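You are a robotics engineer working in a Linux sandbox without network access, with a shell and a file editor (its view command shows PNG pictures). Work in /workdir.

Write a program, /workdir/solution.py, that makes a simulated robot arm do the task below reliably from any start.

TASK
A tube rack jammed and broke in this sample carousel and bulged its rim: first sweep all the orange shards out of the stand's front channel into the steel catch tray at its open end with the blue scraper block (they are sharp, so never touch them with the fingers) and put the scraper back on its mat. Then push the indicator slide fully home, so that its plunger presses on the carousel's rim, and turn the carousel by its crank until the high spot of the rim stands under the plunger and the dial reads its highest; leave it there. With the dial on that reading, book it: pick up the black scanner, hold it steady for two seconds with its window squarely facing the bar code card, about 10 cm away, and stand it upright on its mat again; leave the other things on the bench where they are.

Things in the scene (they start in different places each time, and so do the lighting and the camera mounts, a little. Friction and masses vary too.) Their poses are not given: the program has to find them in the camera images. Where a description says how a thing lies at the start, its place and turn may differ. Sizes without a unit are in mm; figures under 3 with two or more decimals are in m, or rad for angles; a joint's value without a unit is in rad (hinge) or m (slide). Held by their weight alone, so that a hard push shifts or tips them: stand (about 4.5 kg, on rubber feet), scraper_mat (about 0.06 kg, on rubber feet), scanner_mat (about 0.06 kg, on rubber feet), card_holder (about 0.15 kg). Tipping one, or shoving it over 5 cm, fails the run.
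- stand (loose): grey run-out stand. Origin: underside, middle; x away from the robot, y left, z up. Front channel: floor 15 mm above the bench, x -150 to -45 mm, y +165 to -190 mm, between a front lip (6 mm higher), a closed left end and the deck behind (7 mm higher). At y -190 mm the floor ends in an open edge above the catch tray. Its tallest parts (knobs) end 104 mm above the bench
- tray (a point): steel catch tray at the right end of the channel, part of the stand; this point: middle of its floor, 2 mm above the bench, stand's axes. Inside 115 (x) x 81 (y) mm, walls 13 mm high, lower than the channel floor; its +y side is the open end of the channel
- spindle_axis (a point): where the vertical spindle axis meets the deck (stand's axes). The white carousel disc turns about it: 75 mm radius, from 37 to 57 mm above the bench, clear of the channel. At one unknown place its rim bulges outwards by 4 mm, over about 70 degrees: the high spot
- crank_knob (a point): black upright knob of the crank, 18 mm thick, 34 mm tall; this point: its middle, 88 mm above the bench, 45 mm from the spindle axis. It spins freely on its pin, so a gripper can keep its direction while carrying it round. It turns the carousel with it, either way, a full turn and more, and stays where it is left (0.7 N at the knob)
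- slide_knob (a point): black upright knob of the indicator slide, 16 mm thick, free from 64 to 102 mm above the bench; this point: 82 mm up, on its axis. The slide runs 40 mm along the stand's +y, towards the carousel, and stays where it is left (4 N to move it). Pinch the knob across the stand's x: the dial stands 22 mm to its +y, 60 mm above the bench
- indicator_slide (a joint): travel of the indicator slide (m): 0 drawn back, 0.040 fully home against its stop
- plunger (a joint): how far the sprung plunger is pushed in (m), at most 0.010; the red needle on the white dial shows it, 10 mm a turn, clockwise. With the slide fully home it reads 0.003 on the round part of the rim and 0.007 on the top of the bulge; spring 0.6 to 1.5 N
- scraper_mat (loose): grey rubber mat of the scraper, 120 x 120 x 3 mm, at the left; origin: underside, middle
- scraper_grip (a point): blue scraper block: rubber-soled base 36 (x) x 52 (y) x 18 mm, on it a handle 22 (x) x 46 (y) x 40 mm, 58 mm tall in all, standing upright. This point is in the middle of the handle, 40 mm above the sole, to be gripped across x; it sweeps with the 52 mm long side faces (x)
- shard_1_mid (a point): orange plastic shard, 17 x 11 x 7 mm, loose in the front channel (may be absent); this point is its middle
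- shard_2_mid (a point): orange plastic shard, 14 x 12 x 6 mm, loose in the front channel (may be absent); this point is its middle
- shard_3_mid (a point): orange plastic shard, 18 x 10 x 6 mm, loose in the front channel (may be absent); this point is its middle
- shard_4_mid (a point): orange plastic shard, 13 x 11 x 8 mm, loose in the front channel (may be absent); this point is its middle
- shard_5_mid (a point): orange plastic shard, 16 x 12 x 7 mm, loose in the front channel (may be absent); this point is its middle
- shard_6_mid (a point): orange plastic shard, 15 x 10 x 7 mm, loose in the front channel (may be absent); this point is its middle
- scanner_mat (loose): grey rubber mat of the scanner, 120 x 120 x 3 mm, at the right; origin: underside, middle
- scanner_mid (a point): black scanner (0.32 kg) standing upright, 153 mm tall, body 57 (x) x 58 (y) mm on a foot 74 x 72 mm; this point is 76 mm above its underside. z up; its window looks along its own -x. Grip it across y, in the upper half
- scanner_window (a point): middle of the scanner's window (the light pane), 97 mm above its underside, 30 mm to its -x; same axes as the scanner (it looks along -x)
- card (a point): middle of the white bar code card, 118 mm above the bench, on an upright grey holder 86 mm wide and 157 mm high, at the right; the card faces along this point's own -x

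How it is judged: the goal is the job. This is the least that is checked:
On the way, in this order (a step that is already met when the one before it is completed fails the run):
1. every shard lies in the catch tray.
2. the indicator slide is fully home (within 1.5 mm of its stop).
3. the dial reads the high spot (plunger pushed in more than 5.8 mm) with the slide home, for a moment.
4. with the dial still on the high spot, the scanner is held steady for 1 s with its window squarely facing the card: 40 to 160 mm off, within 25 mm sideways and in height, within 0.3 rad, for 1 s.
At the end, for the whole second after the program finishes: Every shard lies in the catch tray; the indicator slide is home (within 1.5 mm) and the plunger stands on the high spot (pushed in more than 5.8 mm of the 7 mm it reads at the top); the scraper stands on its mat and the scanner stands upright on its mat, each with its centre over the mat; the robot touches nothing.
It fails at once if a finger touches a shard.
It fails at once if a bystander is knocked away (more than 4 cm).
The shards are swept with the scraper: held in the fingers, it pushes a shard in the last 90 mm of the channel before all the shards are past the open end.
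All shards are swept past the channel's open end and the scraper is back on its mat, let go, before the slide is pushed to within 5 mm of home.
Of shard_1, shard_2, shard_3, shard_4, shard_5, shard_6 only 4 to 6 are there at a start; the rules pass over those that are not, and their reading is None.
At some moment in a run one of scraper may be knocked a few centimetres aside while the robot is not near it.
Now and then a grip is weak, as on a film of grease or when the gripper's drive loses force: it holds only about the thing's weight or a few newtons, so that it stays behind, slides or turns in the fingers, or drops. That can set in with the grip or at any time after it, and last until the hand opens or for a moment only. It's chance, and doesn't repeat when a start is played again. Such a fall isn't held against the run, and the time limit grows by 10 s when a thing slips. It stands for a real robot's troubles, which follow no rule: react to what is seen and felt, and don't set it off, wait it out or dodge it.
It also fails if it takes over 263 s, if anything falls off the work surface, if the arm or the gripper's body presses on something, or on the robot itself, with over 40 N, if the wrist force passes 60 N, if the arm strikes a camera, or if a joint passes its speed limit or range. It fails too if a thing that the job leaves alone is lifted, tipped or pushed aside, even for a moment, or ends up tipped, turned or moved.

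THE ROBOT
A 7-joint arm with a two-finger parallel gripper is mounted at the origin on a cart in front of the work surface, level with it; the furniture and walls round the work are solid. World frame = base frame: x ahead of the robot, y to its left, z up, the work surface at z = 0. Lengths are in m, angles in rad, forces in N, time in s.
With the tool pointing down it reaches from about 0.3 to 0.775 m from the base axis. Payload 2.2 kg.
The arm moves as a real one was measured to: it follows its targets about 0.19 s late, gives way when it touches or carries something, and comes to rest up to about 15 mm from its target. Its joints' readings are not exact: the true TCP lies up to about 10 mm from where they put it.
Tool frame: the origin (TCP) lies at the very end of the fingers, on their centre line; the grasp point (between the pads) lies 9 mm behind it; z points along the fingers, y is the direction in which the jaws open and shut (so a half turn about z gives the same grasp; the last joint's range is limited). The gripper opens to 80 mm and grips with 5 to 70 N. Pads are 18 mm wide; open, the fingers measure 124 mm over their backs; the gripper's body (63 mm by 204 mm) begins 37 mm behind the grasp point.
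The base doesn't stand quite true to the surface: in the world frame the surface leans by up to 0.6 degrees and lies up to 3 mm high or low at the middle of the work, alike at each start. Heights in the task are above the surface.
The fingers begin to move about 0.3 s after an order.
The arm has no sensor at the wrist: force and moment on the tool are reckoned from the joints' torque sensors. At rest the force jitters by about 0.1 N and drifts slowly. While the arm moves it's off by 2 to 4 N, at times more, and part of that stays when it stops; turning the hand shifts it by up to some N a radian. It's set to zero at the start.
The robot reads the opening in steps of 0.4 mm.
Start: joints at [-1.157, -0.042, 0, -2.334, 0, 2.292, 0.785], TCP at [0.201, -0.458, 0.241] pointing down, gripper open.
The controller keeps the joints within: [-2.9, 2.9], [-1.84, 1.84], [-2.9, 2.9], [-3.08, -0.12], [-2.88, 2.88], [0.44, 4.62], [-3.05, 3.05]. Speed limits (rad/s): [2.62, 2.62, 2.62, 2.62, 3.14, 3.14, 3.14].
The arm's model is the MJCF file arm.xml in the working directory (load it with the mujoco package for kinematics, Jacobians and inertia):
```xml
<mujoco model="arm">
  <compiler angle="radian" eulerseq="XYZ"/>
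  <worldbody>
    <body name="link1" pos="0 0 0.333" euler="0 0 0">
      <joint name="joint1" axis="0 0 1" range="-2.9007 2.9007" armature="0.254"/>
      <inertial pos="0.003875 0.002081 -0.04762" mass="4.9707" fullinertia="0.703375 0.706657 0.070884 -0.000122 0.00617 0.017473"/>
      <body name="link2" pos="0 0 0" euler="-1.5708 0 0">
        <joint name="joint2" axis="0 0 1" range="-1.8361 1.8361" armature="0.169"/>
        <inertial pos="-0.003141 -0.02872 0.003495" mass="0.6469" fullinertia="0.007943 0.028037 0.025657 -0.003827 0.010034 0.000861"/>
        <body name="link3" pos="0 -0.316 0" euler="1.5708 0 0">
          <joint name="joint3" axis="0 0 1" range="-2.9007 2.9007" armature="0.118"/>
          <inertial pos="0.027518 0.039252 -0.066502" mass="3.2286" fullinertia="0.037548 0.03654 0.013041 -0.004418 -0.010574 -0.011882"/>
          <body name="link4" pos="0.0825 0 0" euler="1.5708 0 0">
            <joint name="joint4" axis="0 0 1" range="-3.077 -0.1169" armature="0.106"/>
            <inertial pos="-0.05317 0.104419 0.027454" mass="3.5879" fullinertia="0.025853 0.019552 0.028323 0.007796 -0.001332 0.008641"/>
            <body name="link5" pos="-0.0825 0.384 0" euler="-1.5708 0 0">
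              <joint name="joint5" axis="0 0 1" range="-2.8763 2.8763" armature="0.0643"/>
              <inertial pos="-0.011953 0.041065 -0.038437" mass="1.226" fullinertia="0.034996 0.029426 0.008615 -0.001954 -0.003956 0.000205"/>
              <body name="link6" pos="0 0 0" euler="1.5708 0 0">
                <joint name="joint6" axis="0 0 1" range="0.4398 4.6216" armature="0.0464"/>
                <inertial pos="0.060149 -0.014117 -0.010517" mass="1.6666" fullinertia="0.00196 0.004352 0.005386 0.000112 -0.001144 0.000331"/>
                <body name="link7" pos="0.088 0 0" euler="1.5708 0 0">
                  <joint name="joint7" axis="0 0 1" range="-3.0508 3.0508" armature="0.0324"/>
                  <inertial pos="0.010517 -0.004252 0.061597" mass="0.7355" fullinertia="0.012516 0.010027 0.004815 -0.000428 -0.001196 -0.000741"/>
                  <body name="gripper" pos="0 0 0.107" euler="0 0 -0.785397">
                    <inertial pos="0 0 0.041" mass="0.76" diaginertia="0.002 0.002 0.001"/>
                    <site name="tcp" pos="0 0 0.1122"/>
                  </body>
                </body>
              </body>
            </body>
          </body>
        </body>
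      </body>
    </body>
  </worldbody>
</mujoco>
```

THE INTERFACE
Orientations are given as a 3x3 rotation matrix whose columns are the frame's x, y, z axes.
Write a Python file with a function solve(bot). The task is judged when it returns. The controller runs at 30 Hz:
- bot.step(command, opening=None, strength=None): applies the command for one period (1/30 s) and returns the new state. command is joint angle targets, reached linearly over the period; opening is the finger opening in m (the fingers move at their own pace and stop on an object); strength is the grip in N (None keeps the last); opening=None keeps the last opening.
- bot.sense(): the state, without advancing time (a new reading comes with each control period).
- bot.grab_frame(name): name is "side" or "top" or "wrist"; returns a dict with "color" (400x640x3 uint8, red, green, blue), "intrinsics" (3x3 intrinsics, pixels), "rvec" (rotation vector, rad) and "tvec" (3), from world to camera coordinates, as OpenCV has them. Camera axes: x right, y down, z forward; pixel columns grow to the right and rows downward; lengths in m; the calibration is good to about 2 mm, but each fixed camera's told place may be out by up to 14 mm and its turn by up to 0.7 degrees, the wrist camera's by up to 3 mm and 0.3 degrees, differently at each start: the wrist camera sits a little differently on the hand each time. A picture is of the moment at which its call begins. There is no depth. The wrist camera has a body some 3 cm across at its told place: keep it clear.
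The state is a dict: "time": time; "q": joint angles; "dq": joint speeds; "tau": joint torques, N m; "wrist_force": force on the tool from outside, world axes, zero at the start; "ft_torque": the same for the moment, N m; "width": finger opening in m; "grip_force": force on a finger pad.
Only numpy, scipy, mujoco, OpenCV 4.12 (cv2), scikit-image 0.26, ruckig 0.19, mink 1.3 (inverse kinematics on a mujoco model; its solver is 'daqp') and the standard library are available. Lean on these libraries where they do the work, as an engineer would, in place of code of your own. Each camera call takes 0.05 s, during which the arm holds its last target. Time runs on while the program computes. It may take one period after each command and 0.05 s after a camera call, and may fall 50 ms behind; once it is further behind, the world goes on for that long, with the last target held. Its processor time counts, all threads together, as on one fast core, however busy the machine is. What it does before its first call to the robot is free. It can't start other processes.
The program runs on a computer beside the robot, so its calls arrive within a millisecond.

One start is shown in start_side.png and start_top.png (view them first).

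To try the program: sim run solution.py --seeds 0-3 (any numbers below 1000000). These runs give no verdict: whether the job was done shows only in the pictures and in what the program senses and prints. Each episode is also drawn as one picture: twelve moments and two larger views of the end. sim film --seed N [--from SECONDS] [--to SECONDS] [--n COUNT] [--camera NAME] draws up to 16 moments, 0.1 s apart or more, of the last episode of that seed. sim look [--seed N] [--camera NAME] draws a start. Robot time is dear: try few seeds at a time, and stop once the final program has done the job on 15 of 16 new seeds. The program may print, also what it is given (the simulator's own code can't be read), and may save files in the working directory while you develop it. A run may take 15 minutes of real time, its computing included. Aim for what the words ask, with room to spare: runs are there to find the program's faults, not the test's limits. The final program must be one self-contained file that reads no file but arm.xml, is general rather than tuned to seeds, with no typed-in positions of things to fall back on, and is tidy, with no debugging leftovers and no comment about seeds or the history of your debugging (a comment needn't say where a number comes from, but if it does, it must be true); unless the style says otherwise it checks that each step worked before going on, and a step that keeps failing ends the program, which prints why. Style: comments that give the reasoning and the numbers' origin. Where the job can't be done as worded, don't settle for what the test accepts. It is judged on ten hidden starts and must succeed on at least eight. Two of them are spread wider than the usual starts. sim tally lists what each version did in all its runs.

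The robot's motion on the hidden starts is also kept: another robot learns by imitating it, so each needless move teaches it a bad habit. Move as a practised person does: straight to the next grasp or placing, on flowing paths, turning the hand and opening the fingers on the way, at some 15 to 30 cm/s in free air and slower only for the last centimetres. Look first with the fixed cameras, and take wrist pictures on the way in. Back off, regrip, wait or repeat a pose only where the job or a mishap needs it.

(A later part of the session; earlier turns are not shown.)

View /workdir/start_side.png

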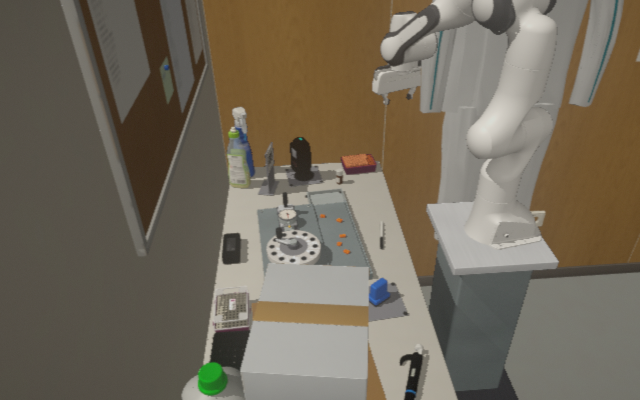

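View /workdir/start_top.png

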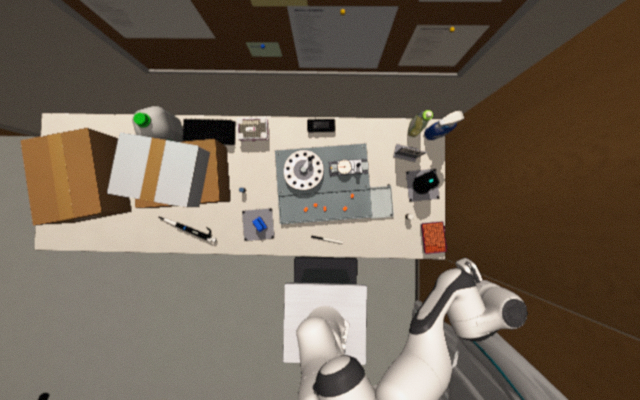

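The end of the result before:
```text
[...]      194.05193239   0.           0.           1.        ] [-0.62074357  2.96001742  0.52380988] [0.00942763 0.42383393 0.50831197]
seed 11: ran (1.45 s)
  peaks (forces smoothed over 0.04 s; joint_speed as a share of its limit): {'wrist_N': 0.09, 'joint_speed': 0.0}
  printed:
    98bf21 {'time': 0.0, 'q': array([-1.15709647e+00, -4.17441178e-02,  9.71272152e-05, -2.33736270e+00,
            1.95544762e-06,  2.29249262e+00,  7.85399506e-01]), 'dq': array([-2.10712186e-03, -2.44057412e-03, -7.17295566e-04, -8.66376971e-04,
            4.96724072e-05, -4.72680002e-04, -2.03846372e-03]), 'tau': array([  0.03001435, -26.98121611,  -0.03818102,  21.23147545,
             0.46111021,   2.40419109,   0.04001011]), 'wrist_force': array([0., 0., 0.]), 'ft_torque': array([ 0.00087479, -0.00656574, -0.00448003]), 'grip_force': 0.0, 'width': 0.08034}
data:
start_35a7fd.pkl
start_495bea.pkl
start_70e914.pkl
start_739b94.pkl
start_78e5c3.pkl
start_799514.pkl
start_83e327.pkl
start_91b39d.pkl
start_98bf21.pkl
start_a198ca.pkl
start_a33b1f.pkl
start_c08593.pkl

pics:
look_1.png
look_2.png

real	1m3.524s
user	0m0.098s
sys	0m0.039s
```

```bash
cd /workdir; i=0; for h in 739b94 91b39d 495bea 78e5c3 a33b1f 70e914 c08593 35a7fd a198ca 799514 83e327 98bf21; do mv data/start_$h.pkl data/s$i.pkl; i=$((i+1)); done
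cat > dev/v0.py <<'E'
import pickle,cv2,numpy as np,mujoco
np.set_printoptions(precision=4,suppress=True)
T=[];S=[]
for i in range(12):
    s,fr=pickle.load(open(f'data/s{i}.pkl','rb'))
    T.append(cv2.resize(fr['top']['color'][100:270,200:470],None,fx=3,fy=3,interpolation=cv2.INTER_CUBIC))
    S.append(cv2.resize(fr['side']['color'][100:350,200:450],None,fx=2,fy=2,interpolation=cv2.INTER_CUBIC))
    if i<3:
      for n,f in fr.items():
        R=cv2.Rodrigues(f['rvec'])[0];print(n,-R.T@f['tvec'])
m=mujoco.MjModel.from_xml_path('arm.xml');d=mujoco.MjData(m);d.qpos[:]=s['q'];mujoco.mj_kinematics(m,d)
Rt=d.site_xmat[0].reshape(3,3);p=d.site_xpos[0];f=fr['wrist'];R=cv2.Rodrigues(f['rvec'])[0];c=-R.T@f['tvec']
print(p,Rt);print(Rt.T@(c-p),Rt.T@R.T)
g=lambda L,n:np.vstack([np.hstack(L[i:i+n]) for i in range(0,len(L),n)])[:,:,::-1]
cv2.imwrite('pics/t1.png',g(T[:6],2));cv2.imwrite('pics/t2.png',g(T[6:],2));cv2.imwrite('pics/s.png',g(S,4))
E
python dev/v0.py
```

View /workdir/pics/t1.png

View /workdir/pics/t2.png

View /workdir/pics/s.png

```text
top [0.4599 0.0302 1.4143]
side [0.5769 1.1924 0.929 ]
wrist [ 0.2389 -0.5204  0.3319]
top [0.4498 0.0226 1.4035]
side [0.5948 1.1965 0.9531]
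wrist [ 0.2389 -0.5204  0.3319]
top [0.4431 0.0111 1.4413]
side [0.6021 1.1963 0.9496]
wrist [ 0.2389 -0.5204  0.3319]
[ 0.2005 -0.4566  0.2399] [[ 0.4021 -0.9156 -0.0013]
 [-0.9156 -0.4021  0.0029]
 [-0.0031 -0.     -1.    ]]
[ 0.0736 -0.0095 -0.0923] [[-0.0003 -0.9403 -0.3404]
 [ 1.     -0.0005  0.0005]
 [-0.0006 -0.3404  0.9403]]
```

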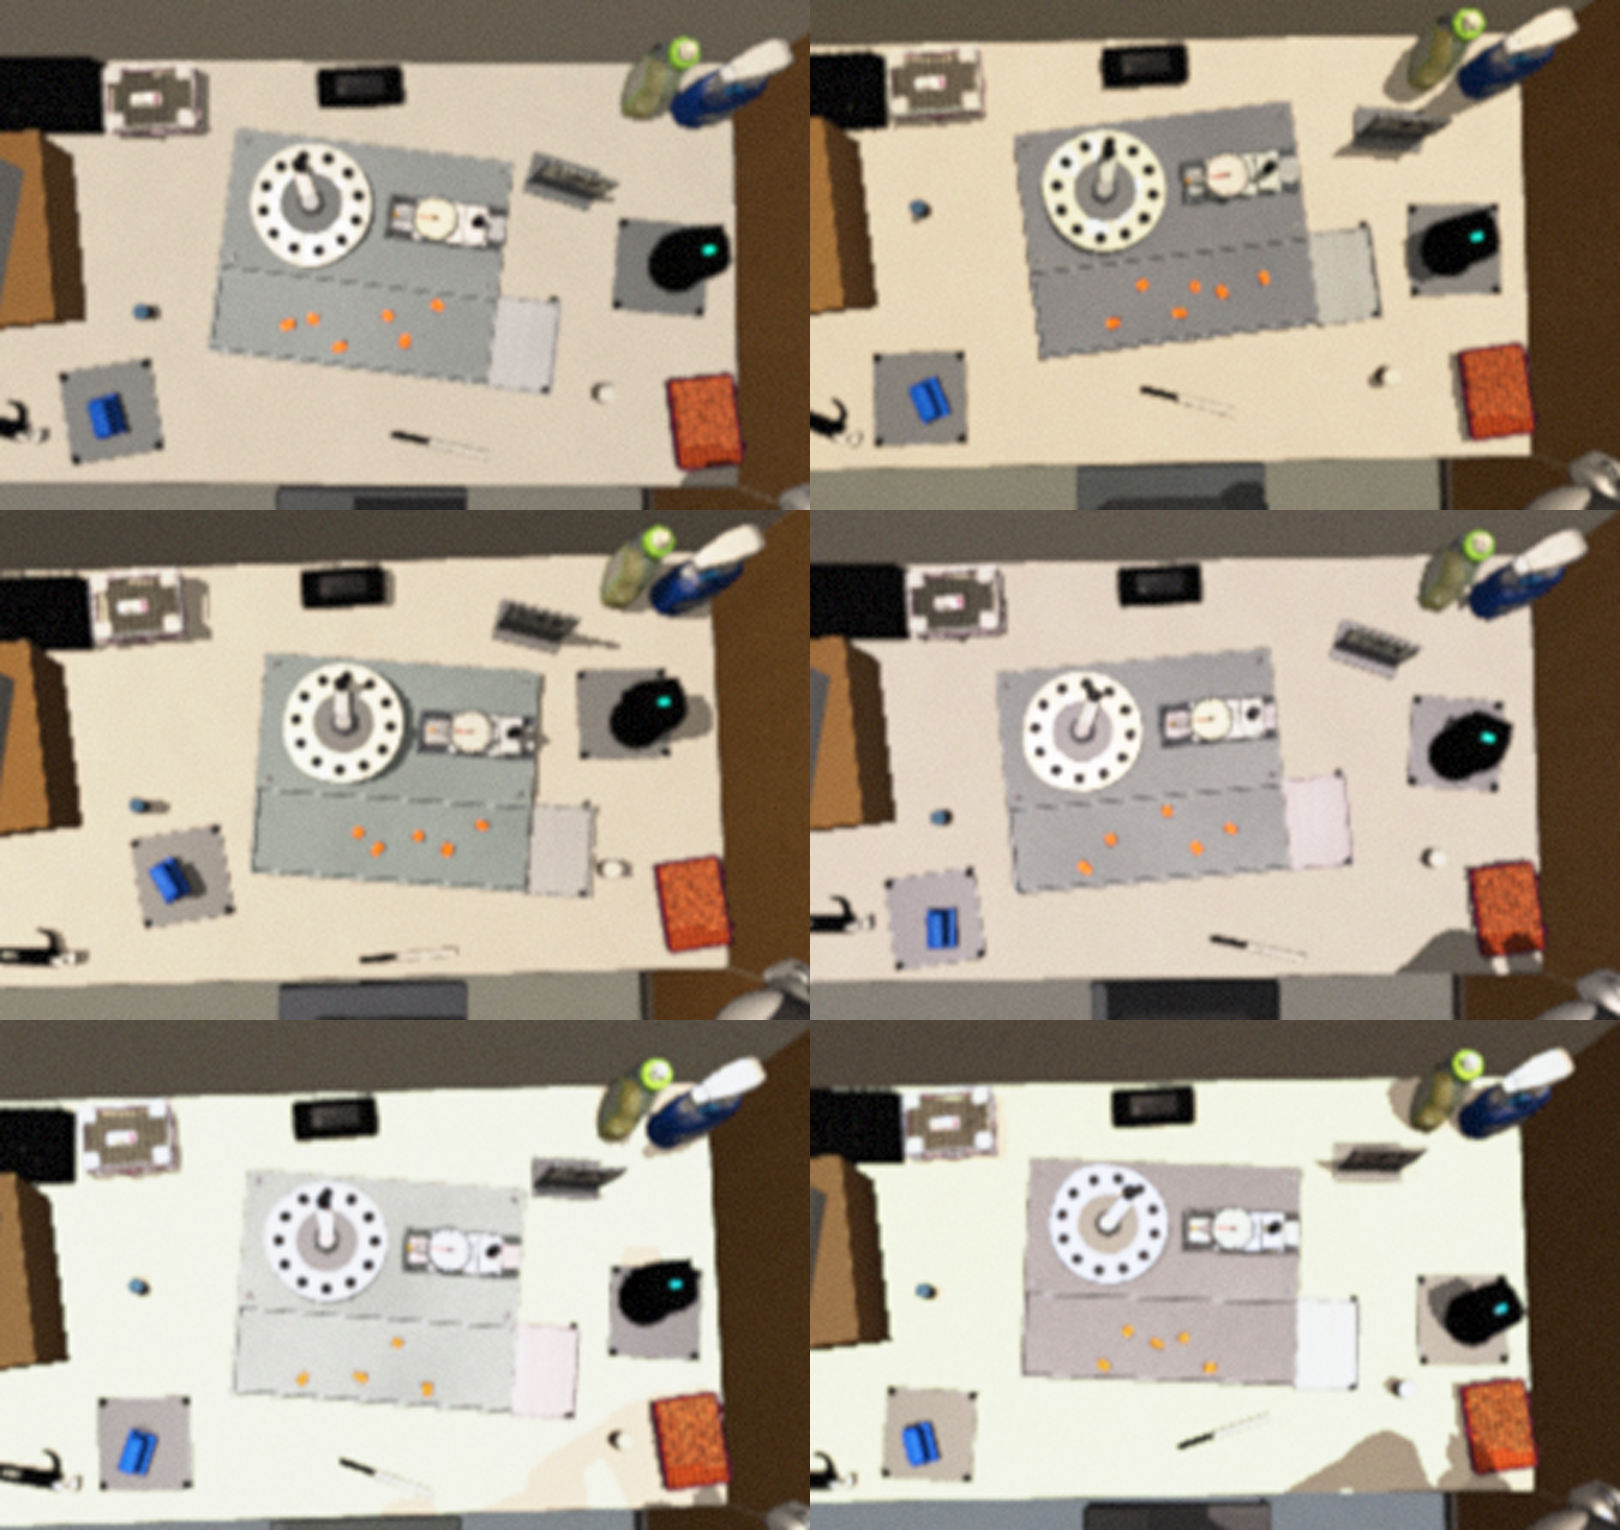

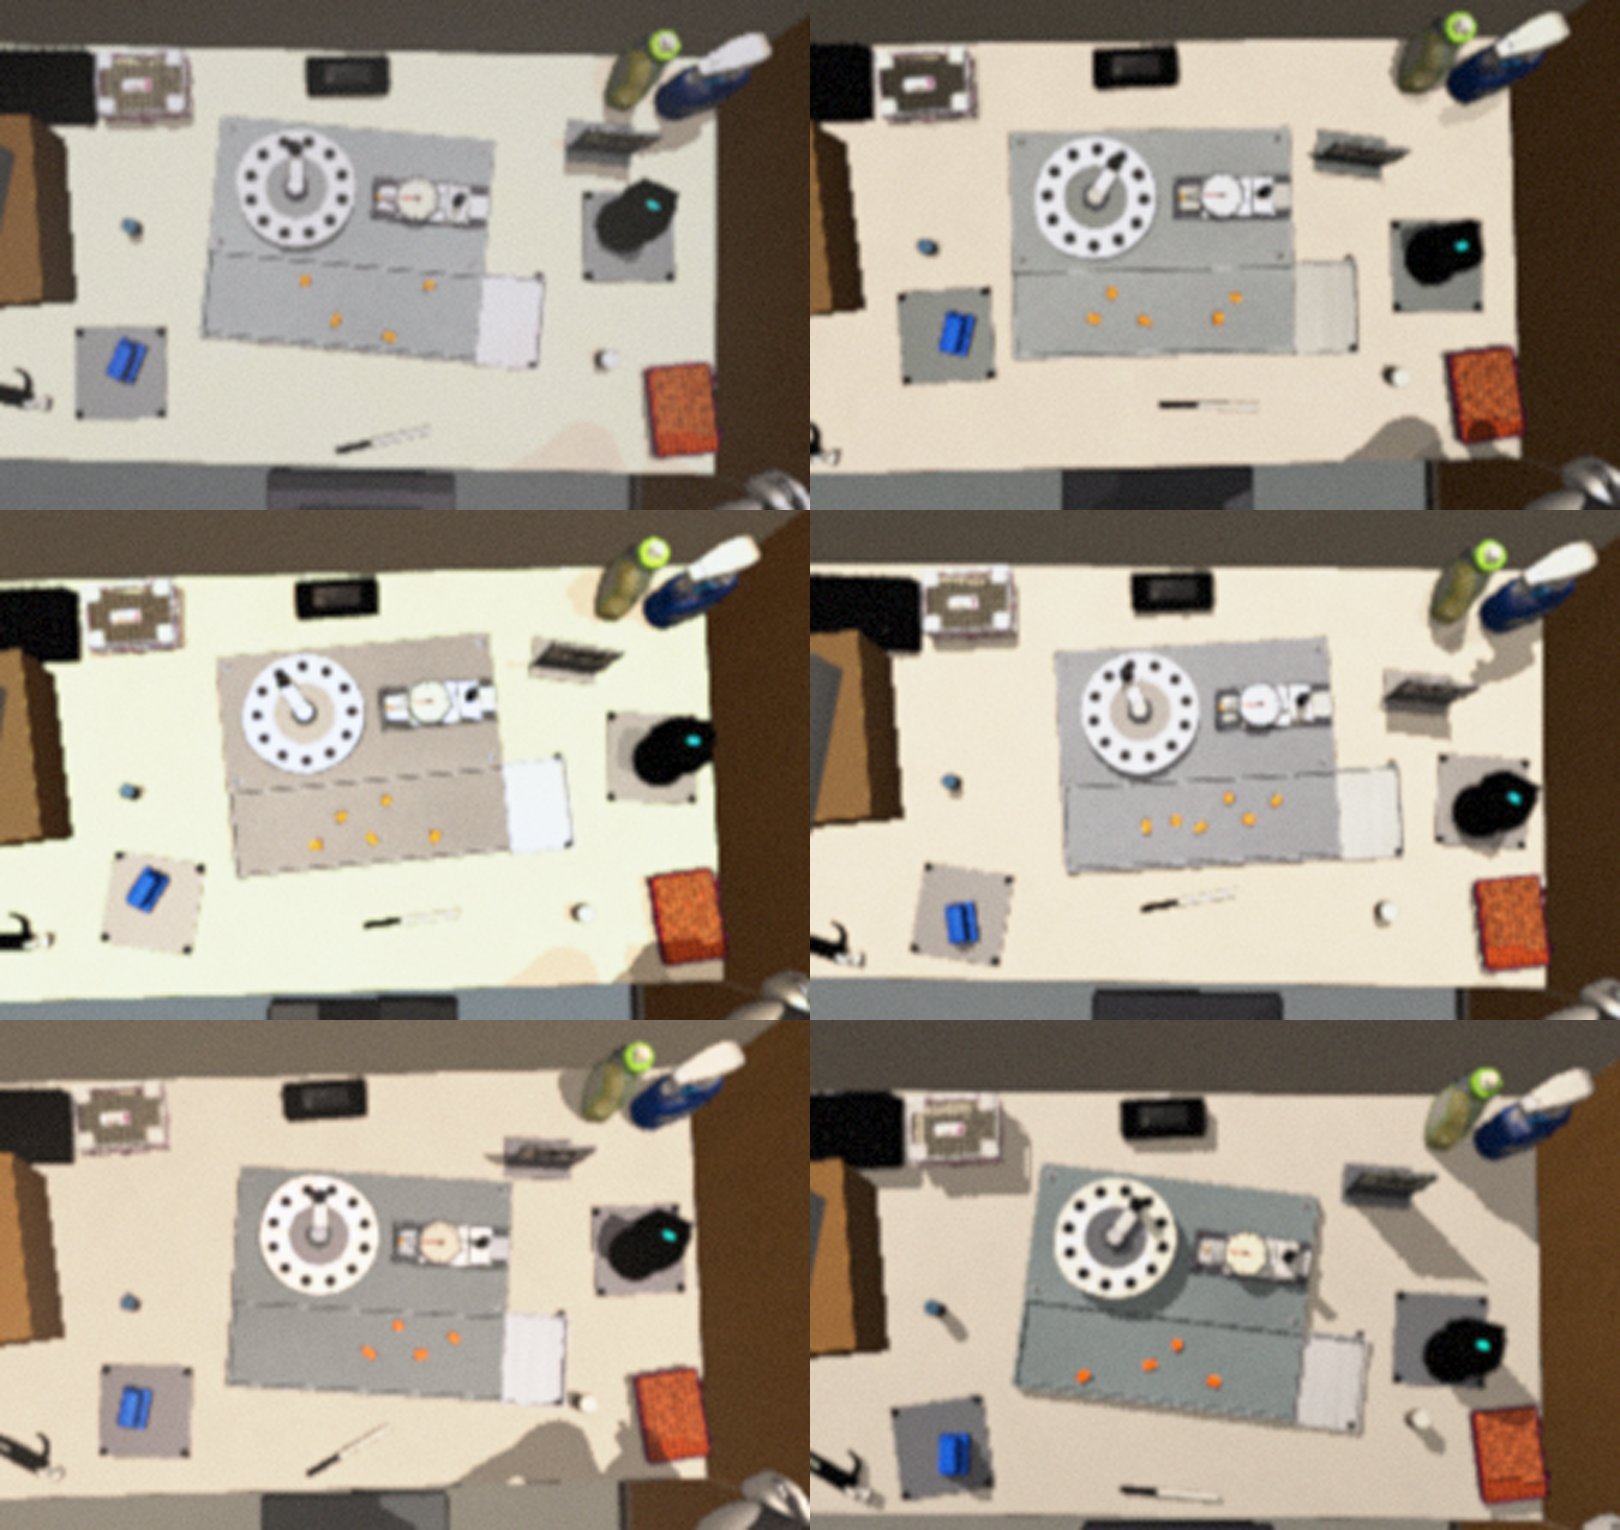

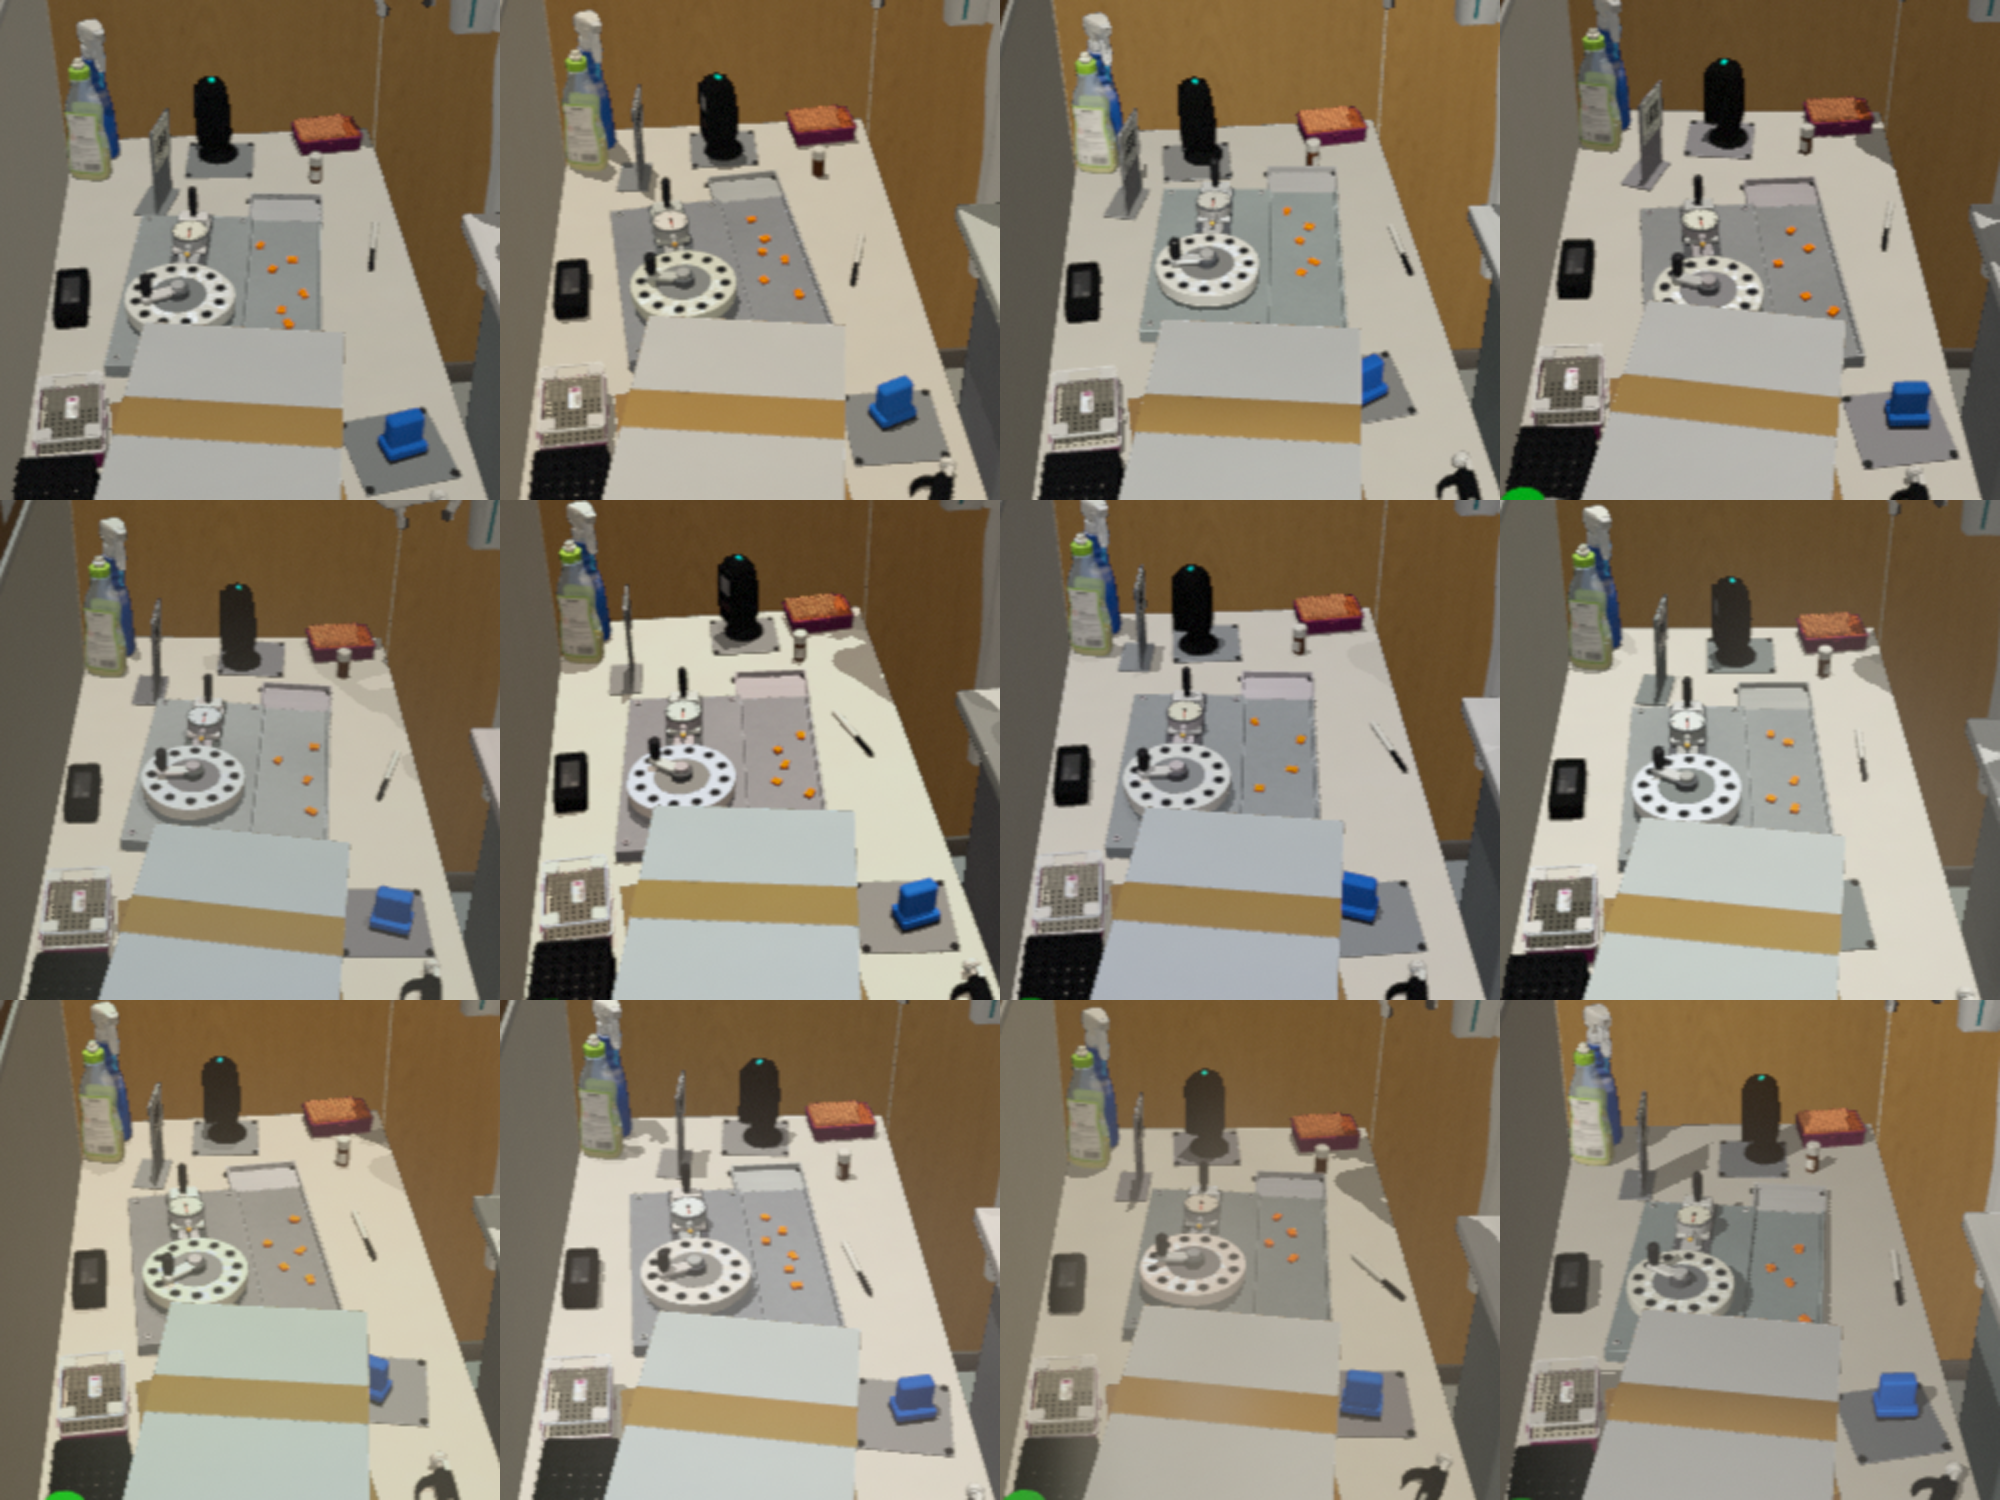

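```bash
cd /workdir; cat > dev/tri.py <<'E'
import pickle,cv2,numpy as np
np.set_printoptions(precision=3,suppress=True)
s,fr=pickle.load(open('data/s0.pkl','rb'))
def ortho(f,z,x0=0.15,x1=0.95,y0=-0.65,y1=0.75,res=0.001):
    R=cv2.Rodrigues(f['rvec'])[0]
    A=np.array([[0,-res,x1],[-res,0,y1],[0,0,z]])
    M=R@A; M[:,2]+=f['tvec']
    return cv2.warpPerspective(f['color'],f['intrinsics']@M,(int((y1-y0)/res),int((x1-x0)/res)),flags=cv2.WARP_INVERSE_MAP|cv2.INTER_CUBIC)
im=ortho(fr['top'],0).copy()
for x in np.arange(.2,.95,.1): cv2.line(im,(0,int((.95-x)*1000)),(1400,int((.95-x)*1000)),(0,255,0),1);cv2.putText(im,f'{x:.1f}',(0,int((.95-x)*1000)),0,.5,(255,255,0))
for y in np.arange(-.6,.75,.1): cv2.line(im,(int((.75-y)*1000),0),(int((.75-y)*1000),800),(0,255,0),1);cv2.putText(im,f'{y:.1f}',(int((.75-y)*1000),15),0,.5,(255,255,0))
cv2.imwrite('pics/o.png',im[:,:,::-1])
cv2.imwrite('pics/o2.png',np.vstack([cv2.resize(fr[n]['color'],None,fx=2,fy=2) for n in('top','side')])[:,:,::-1])
E
python dev/tri.py
```

View /workdir/pics/o.png

View /workdir/pics/o2.png

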